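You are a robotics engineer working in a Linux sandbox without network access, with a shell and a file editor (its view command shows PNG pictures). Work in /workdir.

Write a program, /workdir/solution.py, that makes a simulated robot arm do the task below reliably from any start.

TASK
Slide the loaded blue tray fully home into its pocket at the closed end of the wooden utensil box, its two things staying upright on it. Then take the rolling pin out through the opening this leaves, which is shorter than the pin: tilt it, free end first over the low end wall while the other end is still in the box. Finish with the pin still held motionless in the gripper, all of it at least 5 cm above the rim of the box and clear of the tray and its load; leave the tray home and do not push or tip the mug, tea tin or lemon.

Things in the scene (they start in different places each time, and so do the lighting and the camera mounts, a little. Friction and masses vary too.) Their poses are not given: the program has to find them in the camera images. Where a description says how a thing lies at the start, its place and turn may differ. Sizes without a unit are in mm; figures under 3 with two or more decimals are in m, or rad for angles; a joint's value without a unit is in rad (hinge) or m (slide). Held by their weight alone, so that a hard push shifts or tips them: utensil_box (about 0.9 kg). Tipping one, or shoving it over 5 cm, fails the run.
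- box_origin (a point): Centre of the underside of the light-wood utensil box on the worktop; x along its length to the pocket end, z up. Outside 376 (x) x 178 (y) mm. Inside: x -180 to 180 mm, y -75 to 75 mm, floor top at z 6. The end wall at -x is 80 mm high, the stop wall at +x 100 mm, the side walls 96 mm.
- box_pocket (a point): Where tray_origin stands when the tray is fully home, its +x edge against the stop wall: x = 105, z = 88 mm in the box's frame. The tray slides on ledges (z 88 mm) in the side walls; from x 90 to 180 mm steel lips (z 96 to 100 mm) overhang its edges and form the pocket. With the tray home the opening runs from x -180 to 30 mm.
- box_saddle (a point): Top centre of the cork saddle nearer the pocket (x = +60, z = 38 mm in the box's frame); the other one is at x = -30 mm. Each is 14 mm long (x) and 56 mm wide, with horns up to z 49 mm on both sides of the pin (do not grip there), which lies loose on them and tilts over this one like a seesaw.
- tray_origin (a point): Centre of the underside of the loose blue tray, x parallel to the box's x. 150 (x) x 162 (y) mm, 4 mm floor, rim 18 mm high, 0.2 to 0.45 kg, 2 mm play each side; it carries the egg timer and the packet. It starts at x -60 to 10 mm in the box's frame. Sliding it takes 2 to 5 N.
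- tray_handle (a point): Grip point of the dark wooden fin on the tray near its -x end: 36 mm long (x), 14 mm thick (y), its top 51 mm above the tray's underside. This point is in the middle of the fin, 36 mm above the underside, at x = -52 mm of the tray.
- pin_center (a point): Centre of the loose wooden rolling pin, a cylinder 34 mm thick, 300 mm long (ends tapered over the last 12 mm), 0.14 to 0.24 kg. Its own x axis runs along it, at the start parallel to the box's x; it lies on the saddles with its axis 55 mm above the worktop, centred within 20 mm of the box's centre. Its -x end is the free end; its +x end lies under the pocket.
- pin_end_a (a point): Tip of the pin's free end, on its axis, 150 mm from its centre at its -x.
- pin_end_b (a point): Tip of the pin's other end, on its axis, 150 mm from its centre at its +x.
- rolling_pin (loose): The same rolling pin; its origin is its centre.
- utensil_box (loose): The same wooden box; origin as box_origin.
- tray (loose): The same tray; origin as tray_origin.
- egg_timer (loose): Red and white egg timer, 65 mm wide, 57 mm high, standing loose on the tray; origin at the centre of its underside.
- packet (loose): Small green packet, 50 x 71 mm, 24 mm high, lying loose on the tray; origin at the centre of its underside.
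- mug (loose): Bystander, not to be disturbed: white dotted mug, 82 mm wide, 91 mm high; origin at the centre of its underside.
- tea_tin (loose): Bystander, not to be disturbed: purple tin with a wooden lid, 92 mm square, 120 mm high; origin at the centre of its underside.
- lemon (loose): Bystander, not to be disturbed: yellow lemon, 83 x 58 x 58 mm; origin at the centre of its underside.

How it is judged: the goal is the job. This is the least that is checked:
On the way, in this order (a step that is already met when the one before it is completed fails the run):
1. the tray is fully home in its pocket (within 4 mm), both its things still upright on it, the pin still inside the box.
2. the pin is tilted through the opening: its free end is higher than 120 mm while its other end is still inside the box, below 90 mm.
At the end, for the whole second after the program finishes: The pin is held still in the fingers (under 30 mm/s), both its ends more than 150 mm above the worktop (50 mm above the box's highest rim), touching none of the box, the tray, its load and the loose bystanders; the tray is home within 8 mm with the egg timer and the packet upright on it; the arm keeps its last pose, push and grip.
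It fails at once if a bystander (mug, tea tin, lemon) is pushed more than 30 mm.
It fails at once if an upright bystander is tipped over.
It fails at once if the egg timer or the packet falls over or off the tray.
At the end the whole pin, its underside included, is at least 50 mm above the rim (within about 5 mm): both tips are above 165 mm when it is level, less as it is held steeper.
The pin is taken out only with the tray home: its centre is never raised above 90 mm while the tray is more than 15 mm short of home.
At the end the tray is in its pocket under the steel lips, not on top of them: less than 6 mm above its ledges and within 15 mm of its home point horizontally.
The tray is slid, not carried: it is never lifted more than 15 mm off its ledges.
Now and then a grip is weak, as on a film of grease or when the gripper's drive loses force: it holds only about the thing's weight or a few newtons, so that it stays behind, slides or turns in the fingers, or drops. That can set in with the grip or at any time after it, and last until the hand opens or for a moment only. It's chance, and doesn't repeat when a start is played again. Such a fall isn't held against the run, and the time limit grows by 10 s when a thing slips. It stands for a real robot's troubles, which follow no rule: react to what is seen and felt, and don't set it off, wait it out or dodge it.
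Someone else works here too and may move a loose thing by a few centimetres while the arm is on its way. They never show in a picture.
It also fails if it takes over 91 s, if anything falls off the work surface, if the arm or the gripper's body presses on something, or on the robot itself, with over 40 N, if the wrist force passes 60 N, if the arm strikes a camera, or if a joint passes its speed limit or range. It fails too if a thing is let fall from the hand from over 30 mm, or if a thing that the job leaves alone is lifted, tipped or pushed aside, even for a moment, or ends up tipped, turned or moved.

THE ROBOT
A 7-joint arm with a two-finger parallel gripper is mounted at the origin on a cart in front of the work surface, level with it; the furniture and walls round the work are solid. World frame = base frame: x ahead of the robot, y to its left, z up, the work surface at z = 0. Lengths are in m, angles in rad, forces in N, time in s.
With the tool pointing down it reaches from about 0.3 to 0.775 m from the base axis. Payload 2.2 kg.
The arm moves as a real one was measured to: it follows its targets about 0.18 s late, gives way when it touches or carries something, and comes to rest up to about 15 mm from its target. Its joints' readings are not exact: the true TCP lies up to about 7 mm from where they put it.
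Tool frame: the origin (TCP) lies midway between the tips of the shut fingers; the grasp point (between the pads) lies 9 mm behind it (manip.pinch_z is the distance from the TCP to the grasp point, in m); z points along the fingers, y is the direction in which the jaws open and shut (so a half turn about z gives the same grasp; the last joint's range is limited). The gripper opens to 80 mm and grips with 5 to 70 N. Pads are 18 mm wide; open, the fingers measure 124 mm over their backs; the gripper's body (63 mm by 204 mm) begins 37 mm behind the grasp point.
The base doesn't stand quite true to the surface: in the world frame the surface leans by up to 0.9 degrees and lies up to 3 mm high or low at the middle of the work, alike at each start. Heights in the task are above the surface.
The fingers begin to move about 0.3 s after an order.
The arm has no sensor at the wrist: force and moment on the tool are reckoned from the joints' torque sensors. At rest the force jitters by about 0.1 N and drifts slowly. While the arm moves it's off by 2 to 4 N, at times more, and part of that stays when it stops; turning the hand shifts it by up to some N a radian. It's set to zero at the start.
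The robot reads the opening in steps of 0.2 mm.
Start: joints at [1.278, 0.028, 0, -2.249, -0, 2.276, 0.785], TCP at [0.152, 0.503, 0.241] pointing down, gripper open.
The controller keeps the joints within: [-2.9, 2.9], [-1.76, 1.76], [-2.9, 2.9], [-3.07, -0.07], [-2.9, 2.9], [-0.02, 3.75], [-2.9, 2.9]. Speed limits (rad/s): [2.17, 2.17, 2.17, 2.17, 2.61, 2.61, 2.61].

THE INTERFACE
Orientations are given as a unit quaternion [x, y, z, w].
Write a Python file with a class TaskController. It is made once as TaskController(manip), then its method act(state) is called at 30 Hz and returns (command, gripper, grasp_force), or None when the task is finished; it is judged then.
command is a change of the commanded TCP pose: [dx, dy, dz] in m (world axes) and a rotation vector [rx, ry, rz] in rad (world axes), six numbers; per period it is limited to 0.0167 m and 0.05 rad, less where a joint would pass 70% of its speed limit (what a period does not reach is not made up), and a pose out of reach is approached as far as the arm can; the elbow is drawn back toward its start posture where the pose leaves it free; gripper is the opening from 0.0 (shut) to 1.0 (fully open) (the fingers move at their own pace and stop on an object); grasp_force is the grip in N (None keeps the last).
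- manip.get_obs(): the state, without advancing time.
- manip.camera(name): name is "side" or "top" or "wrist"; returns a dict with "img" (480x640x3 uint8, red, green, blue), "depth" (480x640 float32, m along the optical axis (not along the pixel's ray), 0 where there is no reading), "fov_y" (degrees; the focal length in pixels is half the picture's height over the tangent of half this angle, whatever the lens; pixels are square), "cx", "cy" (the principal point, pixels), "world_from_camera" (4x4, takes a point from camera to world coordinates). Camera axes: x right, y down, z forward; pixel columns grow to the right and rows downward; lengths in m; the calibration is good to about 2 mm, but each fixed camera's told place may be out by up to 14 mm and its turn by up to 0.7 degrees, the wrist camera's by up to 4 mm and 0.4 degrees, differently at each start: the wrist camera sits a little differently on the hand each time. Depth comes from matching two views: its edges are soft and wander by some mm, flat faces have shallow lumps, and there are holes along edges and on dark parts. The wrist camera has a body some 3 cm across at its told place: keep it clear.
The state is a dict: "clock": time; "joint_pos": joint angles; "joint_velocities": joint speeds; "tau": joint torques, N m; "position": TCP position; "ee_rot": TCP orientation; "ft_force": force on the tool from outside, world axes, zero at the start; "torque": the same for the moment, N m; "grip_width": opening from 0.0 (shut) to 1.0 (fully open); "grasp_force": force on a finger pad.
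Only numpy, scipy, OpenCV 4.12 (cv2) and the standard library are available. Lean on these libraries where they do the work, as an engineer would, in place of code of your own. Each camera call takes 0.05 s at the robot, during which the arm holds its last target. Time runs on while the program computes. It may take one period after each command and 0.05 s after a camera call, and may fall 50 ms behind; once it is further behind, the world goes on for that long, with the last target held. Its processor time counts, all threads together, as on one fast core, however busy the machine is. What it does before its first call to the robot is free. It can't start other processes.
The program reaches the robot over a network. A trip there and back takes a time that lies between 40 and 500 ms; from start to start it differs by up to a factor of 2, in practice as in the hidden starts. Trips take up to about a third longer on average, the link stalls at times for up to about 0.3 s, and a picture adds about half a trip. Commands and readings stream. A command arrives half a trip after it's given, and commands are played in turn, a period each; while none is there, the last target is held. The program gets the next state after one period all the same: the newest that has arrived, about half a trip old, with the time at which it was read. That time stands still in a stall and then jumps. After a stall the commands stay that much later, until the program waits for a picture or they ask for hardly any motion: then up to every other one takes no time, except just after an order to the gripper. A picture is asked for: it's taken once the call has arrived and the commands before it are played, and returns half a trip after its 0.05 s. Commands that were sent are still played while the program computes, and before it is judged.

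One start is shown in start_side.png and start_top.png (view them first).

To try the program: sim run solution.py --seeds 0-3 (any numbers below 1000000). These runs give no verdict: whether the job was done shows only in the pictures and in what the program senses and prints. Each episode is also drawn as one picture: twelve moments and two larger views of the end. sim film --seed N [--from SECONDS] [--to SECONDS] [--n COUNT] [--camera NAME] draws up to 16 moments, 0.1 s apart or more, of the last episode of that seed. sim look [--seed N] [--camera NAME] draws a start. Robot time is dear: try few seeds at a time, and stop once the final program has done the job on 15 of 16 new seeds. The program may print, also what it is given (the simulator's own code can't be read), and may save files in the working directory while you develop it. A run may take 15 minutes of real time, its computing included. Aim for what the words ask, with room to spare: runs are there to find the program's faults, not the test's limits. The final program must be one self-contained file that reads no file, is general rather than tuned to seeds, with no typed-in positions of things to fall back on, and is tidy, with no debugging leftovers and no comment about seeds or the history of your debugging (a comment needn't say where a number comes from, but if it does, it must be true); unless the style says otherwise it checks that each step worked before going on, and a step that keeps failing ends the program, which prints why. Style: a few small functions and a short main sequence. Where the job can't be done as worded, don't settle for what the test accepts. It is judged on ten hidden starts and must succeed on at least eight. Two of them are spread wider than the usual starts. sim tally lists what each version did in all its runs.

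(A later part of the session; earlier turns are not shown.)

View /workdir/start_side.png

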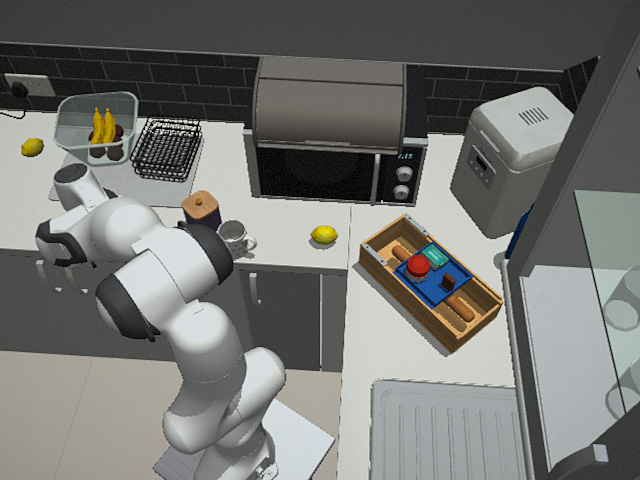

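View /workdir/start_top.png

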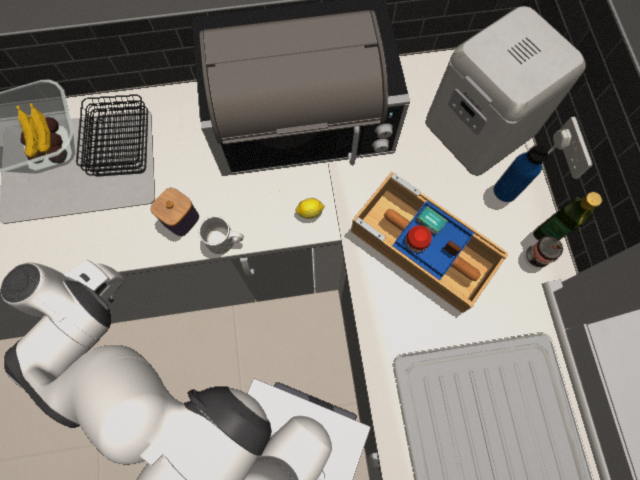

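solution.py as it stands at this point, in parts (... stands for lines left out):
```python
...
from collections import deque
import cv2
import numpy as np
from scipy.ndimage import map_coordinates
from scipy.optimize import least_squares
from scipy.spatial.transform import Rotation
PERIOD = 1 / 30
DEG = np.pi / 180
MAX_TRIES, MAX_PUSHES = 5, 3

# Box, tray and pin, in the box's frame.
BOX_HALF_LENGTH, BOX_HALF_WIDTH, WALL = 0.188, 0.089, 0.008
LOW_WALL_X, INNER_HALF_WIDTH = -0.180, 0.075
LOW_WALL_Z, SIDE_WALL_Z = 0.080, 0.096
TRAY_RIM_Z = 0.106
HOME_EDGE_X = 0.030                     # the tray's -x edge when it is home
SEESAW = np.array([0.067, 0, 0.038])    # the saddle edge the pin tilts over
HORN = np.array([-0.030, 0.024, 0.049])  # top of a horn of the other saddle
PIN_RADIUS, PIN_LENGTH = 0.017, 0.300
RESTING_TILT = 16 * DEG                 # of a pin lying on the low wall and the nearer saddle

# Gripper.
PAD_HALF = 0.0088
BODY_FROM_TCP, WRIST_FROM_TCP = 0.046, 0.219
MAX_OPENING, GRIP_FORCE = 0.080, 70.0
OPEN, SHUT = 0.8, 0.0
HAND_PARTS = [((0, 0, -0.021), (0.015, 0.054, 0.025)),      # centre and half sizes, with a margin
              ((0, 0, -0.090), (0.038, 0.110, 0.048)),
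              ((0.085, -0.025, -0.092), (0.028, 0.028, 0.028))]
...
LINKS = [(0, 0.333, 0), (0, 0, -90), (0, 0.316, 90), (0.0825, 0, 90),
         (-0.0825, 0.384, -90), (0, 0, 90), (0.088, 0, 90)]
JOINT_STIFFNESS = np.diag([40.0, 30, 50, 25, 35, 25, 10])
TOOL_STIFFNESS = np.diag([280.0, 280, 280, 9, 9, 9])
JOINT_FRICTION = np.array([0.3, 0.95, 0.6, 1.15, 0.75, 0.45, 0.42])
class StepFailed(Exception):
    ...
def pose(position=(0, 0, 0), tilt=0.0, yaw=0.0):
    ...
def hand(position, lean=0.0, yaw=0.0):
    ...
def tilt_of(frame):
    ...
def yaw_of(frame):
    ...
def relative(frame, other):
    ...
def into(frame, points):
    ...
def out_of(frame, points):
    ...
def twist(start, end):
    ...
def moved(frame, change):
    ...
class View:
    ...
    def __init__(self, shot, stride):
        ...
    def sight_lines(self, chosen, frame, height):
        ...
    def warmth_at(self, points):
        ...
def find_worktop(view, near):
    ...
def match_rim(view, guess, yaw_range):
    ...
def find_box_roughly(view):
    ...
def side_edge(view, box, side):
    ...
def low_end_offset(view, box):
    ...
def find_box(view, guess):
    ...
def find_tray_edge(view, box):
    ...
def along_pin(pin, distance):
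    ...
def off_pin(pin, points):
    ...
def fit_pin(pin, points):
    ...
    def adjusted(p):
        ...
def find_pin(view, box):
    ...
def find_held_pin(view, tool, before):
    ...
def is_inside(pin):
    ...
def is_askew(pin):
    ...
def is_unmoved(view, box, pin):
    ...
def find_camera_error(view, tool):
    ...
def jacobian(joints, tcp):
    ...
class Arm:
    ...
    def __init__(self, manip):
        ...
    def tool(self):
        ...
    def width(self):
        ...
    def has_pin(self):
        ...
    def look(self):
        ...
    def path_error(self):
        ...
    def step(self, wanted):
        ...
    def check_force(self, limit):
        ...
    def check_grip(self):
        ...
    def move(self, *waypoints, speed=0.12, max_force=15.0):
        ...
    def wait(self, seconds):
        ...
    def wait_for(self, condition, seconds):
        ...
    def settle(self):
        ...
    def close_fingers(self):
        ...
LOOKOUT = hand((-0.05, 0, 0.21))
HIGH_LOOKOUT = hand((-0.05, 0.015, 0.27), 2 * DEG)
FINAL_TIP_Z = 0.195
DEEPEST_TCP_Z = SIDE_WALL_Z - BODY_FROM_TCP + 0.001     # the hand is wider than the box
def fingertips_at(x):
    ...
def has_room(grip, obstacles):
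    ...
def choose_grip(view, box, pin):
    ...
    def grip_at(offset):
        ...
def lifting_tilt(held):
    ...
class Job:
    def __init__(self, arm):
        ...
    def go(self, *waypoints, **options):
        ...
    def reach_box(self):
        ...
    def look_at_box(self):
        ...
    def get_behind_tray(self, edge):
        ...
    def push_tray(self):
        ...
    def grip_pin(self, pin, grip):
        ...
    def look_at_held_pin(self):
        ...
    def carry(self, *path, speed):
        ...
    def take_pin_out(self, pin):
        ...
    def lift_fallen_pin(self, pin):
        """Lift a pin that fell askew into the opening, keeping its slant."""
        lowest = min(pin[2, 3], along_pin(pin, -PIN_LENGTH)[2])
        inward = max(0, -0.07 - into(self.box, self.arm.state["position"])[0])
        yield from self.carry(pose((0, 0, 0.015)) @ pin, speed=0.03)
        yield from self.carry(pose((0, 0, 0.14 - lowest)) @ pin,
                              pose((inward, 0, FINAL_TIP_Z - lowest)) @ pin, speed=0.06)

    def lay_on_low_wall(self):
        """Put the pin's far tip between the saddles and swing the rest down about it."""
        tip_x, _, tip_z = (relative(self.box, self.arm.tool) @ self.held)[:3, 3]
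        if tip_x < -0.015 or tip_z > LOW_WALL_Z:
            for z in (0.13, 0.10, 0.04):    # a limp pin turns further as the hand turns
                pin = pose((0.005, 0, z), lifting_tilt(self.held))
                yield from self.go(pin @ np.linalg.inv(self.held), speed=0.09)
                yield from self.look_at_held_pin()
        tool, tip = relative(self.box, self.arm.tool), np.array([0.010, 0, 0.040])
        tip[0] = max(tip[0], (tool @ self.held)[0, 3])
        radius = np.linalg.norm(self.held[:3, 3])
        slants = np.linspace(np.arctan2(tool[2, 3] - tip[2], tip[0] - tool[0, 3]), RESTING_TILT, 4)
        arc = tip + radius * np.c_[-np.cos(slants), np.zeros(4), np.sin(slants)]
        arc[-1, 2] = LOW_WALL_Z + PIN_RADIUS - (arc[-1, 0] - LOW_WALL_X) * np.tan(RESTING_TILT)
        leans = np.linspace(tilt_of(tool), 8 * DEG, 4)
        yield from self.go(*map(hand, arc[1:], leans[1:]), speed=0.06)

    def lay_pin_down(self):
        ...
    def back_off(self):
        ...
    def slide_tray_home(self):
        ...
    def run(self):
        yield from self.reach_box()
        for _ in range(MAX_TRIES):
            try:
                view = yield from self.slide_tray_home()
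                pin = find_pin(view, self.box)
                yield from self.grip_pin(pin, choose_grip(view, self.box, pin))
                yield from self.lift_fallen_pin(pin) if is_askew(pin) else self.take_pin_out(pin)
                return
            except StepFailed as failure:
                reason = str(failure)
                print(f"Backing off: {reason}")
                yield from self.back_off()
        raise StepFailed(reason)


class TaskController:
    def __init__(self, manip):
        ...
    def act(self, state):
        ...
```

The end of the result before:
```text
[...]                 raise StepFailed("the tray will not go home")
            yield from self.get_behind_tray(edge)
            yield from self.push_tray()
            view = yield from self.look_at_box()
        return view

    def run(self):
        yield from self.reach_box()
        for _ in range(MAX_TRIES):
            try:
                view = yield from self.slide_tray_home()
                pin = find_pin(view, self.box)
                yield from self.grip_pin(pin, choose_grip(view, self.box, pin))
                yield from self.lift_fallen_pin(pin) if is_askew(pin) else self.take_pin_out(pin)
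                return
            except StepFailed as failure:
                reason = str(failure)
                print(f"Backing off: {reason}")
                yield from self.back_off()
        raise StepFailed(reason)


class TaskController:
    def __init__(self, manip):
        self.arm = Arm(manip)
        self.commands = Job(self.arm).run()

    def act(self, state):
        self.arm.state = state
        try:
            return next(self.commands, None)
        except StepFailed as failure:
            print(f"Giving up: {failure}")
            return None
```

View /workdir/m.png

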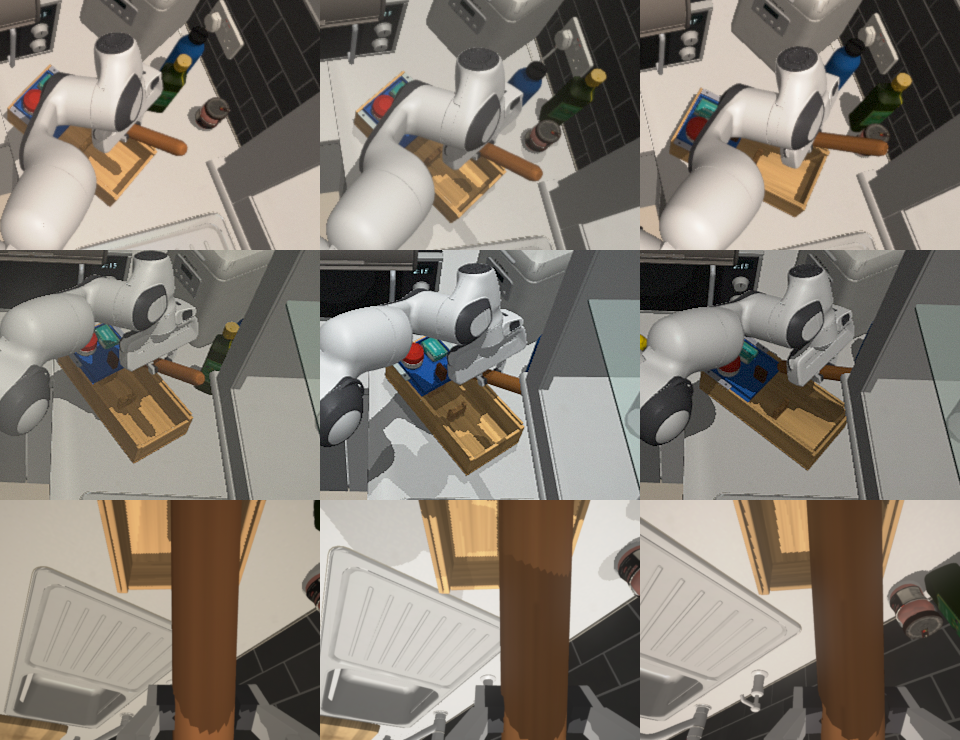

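```bash
cd /workdir; python3 - <<'E'
s=open('solution.py').read()
s=s.replace('''self.take_pin_out(pin)
                return
''','''self.take_pin_out(pin)
                self.confirm_lifted()
                return
''')
s=s.replace('''    def lay_on_low_wall(self):''','''    def confirm_lifted(self):
        pin = relative(self.box, self.arm.tool) @ self.held
        clearance = min(pin[2, 3], along_pin(pin, -PIN_LENGTH)[2]) - PIN_RADIUS - TOP_RIM_Z
        if clearance < 0.055:
            raise StepFailed("the pin is not high enough")
        print(f"Done: the pin is held {1000 * clearance:.0f} mm above the rim")

    def lay_on_low_wall(self):''')
s=s.replace("LOW_WALL_Z, SIDE_WALL_Z = 0.080, 0.096","LOW_WALL_Z, SIDE_WALL_Z, TOP_RIM_Z = 0.080, 0.096, 0.100")
s=s.replace("on the low wall and the nearer saddle","on the low wall and a saddle")
open('solution.py','w').write(s)
E
cat > ends.py <<'E'
import cv2,numpy as np,glob,sys,os
I=[]
for s in range(int(sys.argv[1]),int(sys.argv[2])+1):
    im=cv2.imread(max(glob.glob(f'pics/film_*_{s}.png'),key=os.path.getmtime))
    I.append(np.vstack([cv2.resize(im[470:630,1020:1180],(480,480),interpolation=cv2.INTER_CUBIC),cv2.resize(im[770:1000,880:1160],(480,394),interpolation=cv2.INTER_CUBIC)]));cv2.putText(I[-1],str(s),(5,25),0,.8,(0,255,255),2)
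cv2.imwrite('m.png',np.vstack([np.hstack(I[i:i+4]) for i in range(0,len(I),4)]))
E
sim run solution.py --seeds 1000-1003 | grep -v drawn; sim run solution.py --seeds 1004-1007 | grep -v drawn; python3 ends.py 1000 1007
```

View /workdir/m.png

```text
seed 1000: ran (39.43 s, 0.48 s of it while the program computed)
  peaks (forces smoothed over 0.04 s; joint_speed as a share of its limit): {'wrist_N': 4.19, 'joint_speed': 0.34}
  printed:
    Done: the pin is held 79 mm above the rim
seed 1001: ran (39.98 s, 0.43 s of it while the program computed)
  peaks (forces smoothed over 0.04 s; joint_speed as a share of its limit): {'wrist_N': 4.29, 'joint_speed': 0.34}
  printed:
    Done: the pin is held 78 mm above the rim
seed 1002: ran (39.77 s, 0.49 s of it while the program computed)
  peaks (forces smoothed over 0.04 s; joint_speed as a share of its limit): {'wrist_N': 3.22, 'joint_speed': 0.34}
  printed:
    Done: the pin is held 78 mm above the rim
seed 1003: ran (38.97 s, 0.48 s of it while the program computed)
  peaks (forces smoothed over 0.04 s; joint_speed as a share of its limit): {'wrist_N': 3.99, 'joint_speed': 0.33}
  printed:
    Done: the pin is held 77 mm above the rim
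4 run
seed 1004: ran (38.23 s, 0.47 s of it while the program computed)
  peaks (forces smoothed over 0.04 s; joint_speed as a share of its limit): {'wrist_N': 3.74, 'joint_speed': 0.33}
  printed:
    Done: the pin is held 79 mm above the rim
seed 1005: ran (37.81 s, 0.47 s of it while the program computed)
  peaks (forces smoothed over 0.04 s; joint_speed as a share of its limit): {'wrist_N': 4.29, 'joint_speed': 0.33}
  printed:
    Done: the pin is held 78 mm above the rim
seed 1006: ran (37.95 s, 0.47 s of it while the program computed)
  peaks (forces smoothed over 0.04 s; joint_speed as a share of its limit): {'wrist_N': 4.0, 'joint_speed': 0.34}
  printed:
    Done: the pin is held 79 mm above the rim
seed 1007: ran (38.95 s, 0.47 s of it while the program computed)
  peaks (forces smoothed over 0.04 s; joint_speed as a share of its limit): {'wrist_N': 3.36, 'joint_speed': 0.33}
  printed:
    Done: the pin is held 79 mm above the rim
4 run
```

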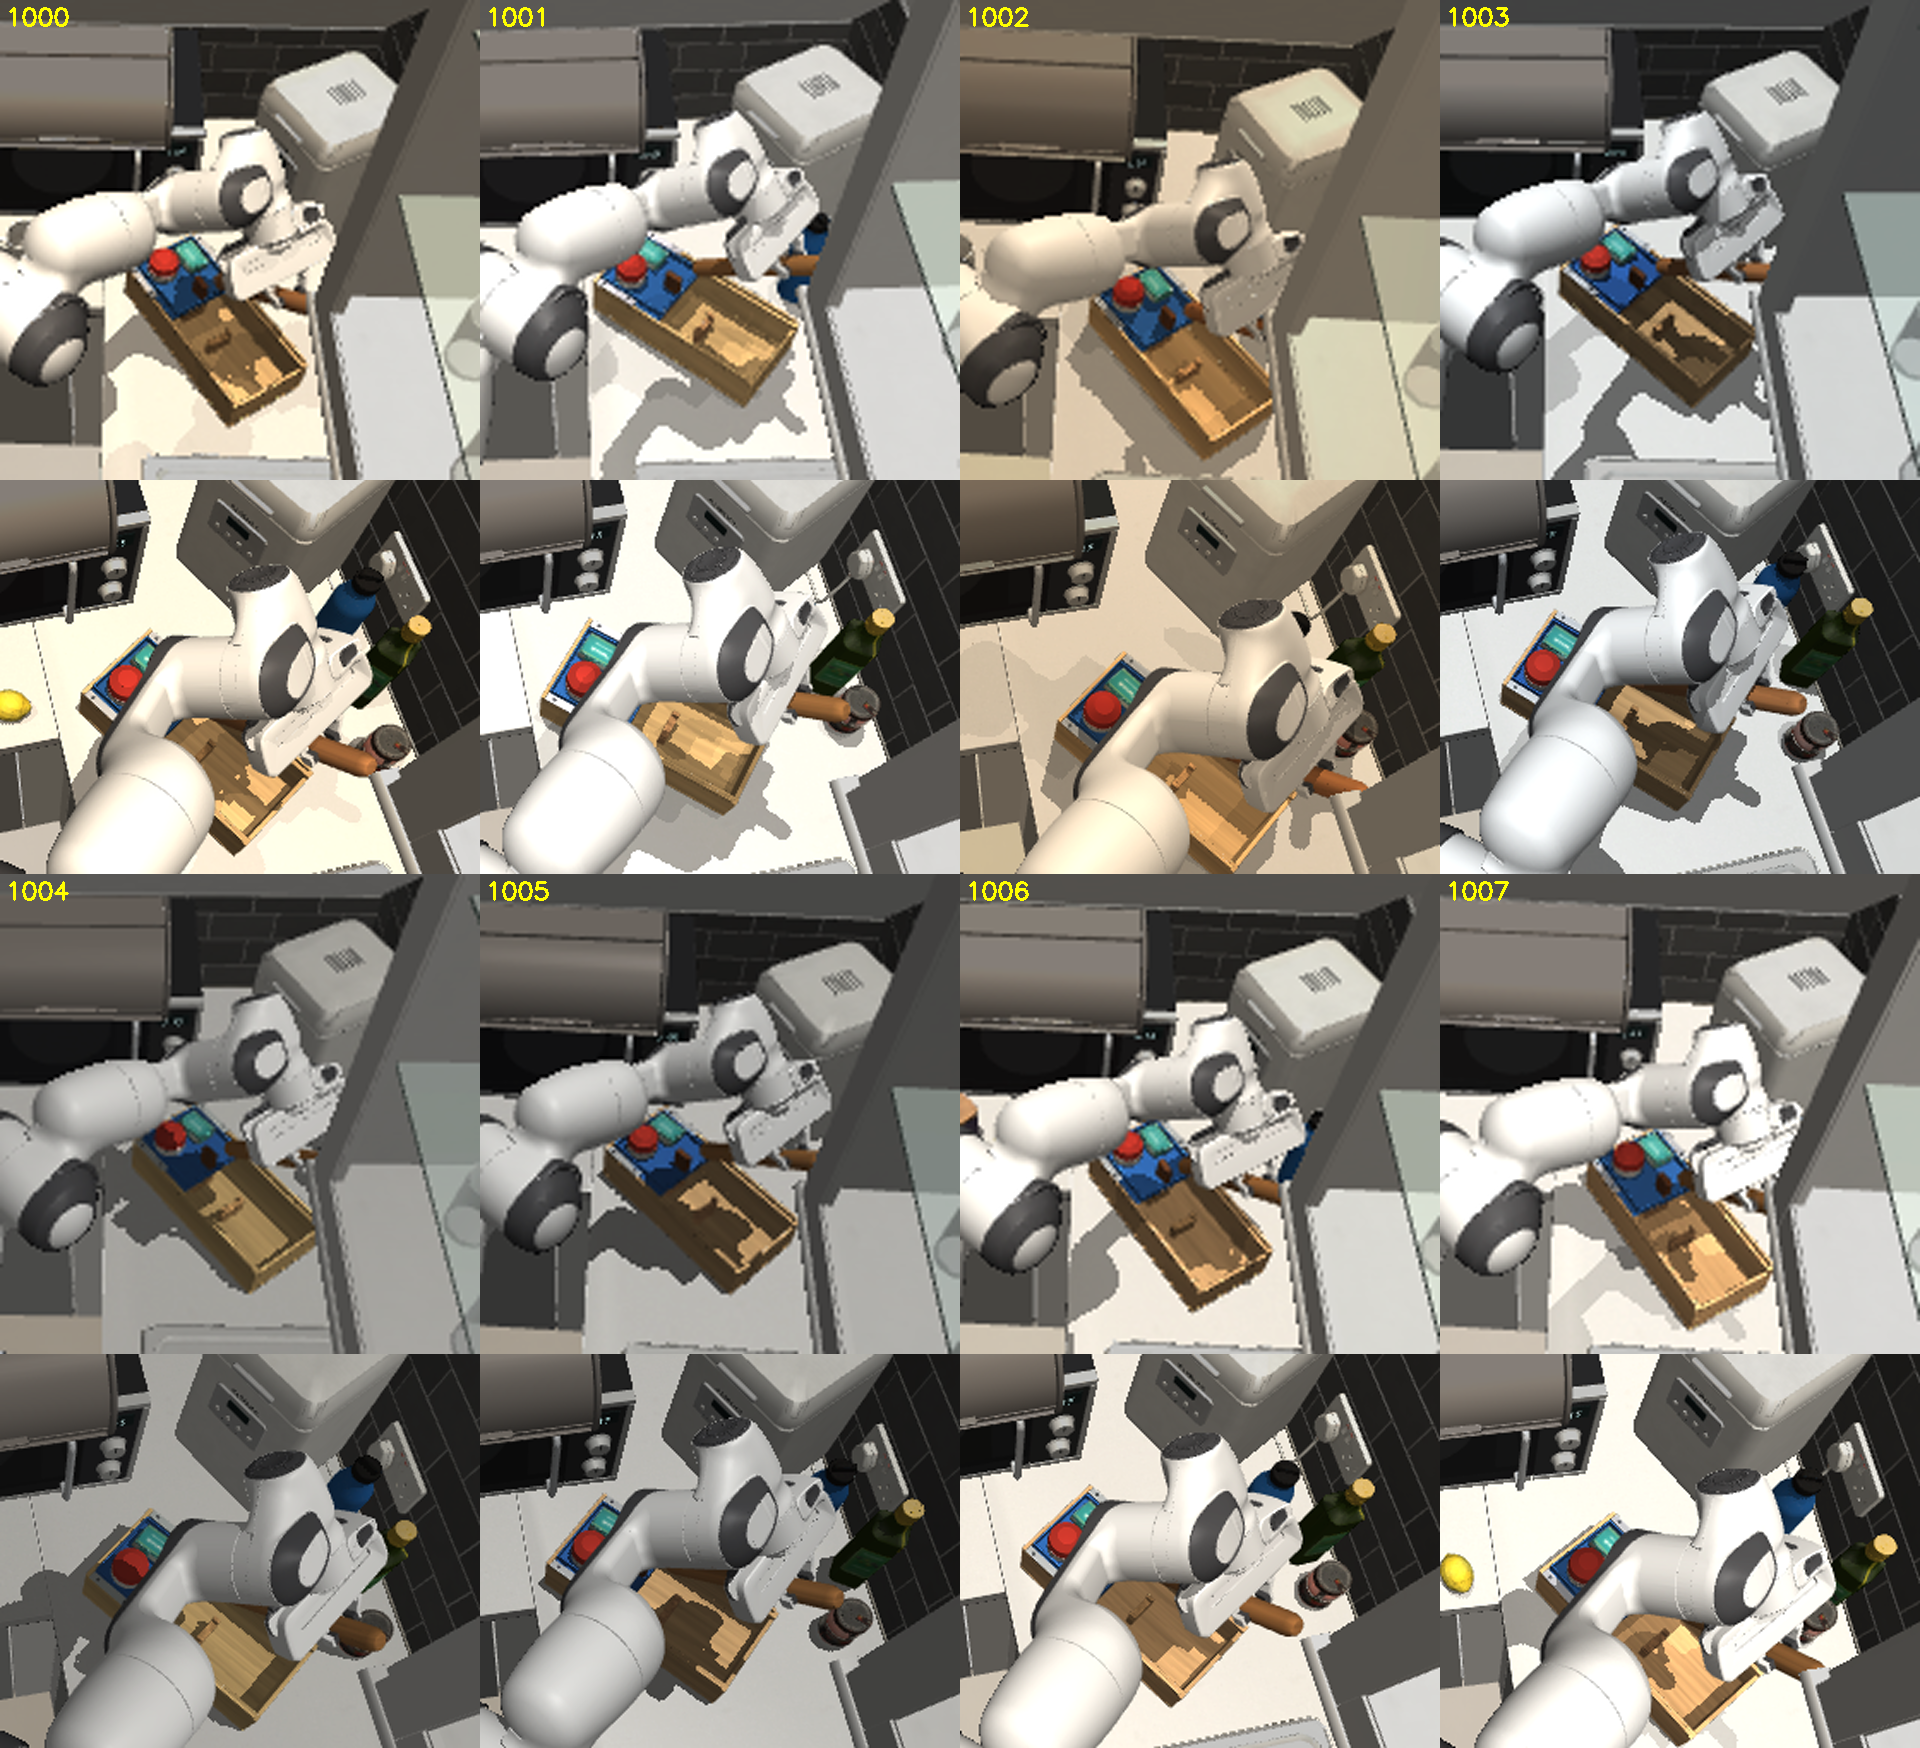

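```bash
cd /workdir; sim run solution.py --seeds 1008-1011 | grep -v drawn; sim run solution.py --seeds 1012-1015 | grep -v drawn; python3 ends.py 1008 1015; sim tally | tail -25; grep -n "open(\|seed\|pickle" solution.py; wc -l solution.py
```

View /workdir/m.png

```text
seed 1008: ran (51.96 s, 0.58 s of it while the program computed)
  peaks (forces smoothed over 0.04 s; joint_speed as a share of its limit): {'wrist_N': 5.34, 'joint_speed': 0.33}
  printed:
    Backing off: the grip went weak
    Done: the pin is held 78 mm above the rim
seed 1009: ran (53.18 s, 0.54 s of it while the program computed)
  peaks (forces smoothed over 0.04 s; joint_speed as a share of its limit): {'wrist_N': 5.99, 'joint_speed': 0.33}
  printed:
    Backing off: the grip went weak
    Done: the pin is held 79 mm above the rim
seed 1010: ran (39.91 s, 0.46 s of it while the program computed)
  peaks (forces smoothed over 0.04 s; joint_speed as a share of its limit): {'wrist_N': 5.92, 'joint_speed': 0.36}
  printed:
    Done: the pin is held 79 mm above the rim
seed 1011: ran (57.23 s, 0.96 s of it while the program computed)
  peaks (forces smoothed over 0.04 s; joint_speed as a share of its limit): {'wrist_N': 4.69, 'joint_speed': 0.33}
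  printed:
    Backing off: the pin, the tray or the box was moved
    Backing off: the pin, the tray or the box was moved
    Backing off: the pin, the tray or the box was moved
    Backing off: the pin, the tray or the box was moved
    Backing off: the pin, the tray or the box was moved
    Giving up: the pin, the tray or the box was moved
4 run
seed 1012: ran (39.33 s, 0.47 s of it while the program computed)
  peaks (forces smoothed over 0.04 s; joint_speed as a share of its limit): {'wrist_N': 5.32, 'joint_speed': 0.33}
  printed:
    Done: the pin is held 78 mm above the rim
seed 1013: ran (39.48 s, 0.46 s of it while the program computed)
  peaks (forces smoothed over 0.04 s; joint_speed as a share of its limit): {'wrist_N': 4.69, 'joint_speed': 0.34}
  printed:
    Done: the pin is held 78 mm above the rim
seed 1014: ran (39.53 s, 0.5 s of it while the program computed)
  peaks (forces smoothed over 0.04 s; joint_speed as a share of its limit): {'wrist_N': 3.78, 'joint_speed': 0.33}
  printed:
    Done: the pin is held 79 mm above the rim
seed 1015: ran (41.03 s, 0.49 s of it while the program computed)
  peaks (forces smoothed over 0.04 s; joint_speed as a share of its limit): {'wrist_N': 4.69, 'joint_speed': 0.33}
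  printed:
    Done: the pin is held 79 mm above the rim
4 run
versions 1-5: 5 runs
version 6, dev.py: 6 runs, on seeds 0,2-6; peak wrist force 5 N, highest fall 0 mm, largest shift of a thing to be left alone 0 mm
version 7, dev.py: 7 runs, on seeds 0,7-12; peak wrist force 8 N, highest fall 0 mm, largest shift of a thing to be left alone 0 mm
version 8, dev9.py: 1 runs, on seeds 9; peak wrist force 4 N, highest fall 0 mm, largest shift of a thing to be left alone 0 mm
version 9, dev10.py: 1 runs, on seeds 10; peak wrist force 20 N, highest fall 10 mm, largest shift of a thing to be left alone 0 mm
version 10, dev12.py: 1 runs, on seeds 12; peak wrist force 4 N, highest fall 49 mm, largest shift of a thing to be left alone 0 mm
version 11, dev10.py: 1 runs, on seeds 10; peak wrist force 11 N, highest fall 0 mm, largest shift of a thing to be left alone 0 mm
version 12, dev12.py: 1 runs, on seeds 12; peak wrist force 5 N, highest fall 53 mm, largest shift of a thing to be left alone 0 mm
version 13, dev20.py: 1 runs, on seeds 20; peak wrist force 5 N, highest fall 0 mm, largest shift of a thing to be left alone 0 mm
version 14, dev10.py: 1 runs, on seeds 10; peak wrist force 5 N, highest fall 0 mm, largest shift of a thing to be left alone 0 mm
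version 15, dev13.py: 1 runs, on seeds 13; peak wrist force 3 N, highest fall 0 mm, largest shift of a thing to be left alone 0 mm
version 16, dev14.py: 1 runs, on seeds 14; peak wrist force 8 N, highest fall 2 mm, largest shift of a thing to be left alone 0 mm
version 17, solution.py as it stands: 16 runs, on seeds 1000-1015; peak wrist force 6 N, highest fall 0 mm, largest shift of a thing to be left alone 0 mm
706 solution.py
```

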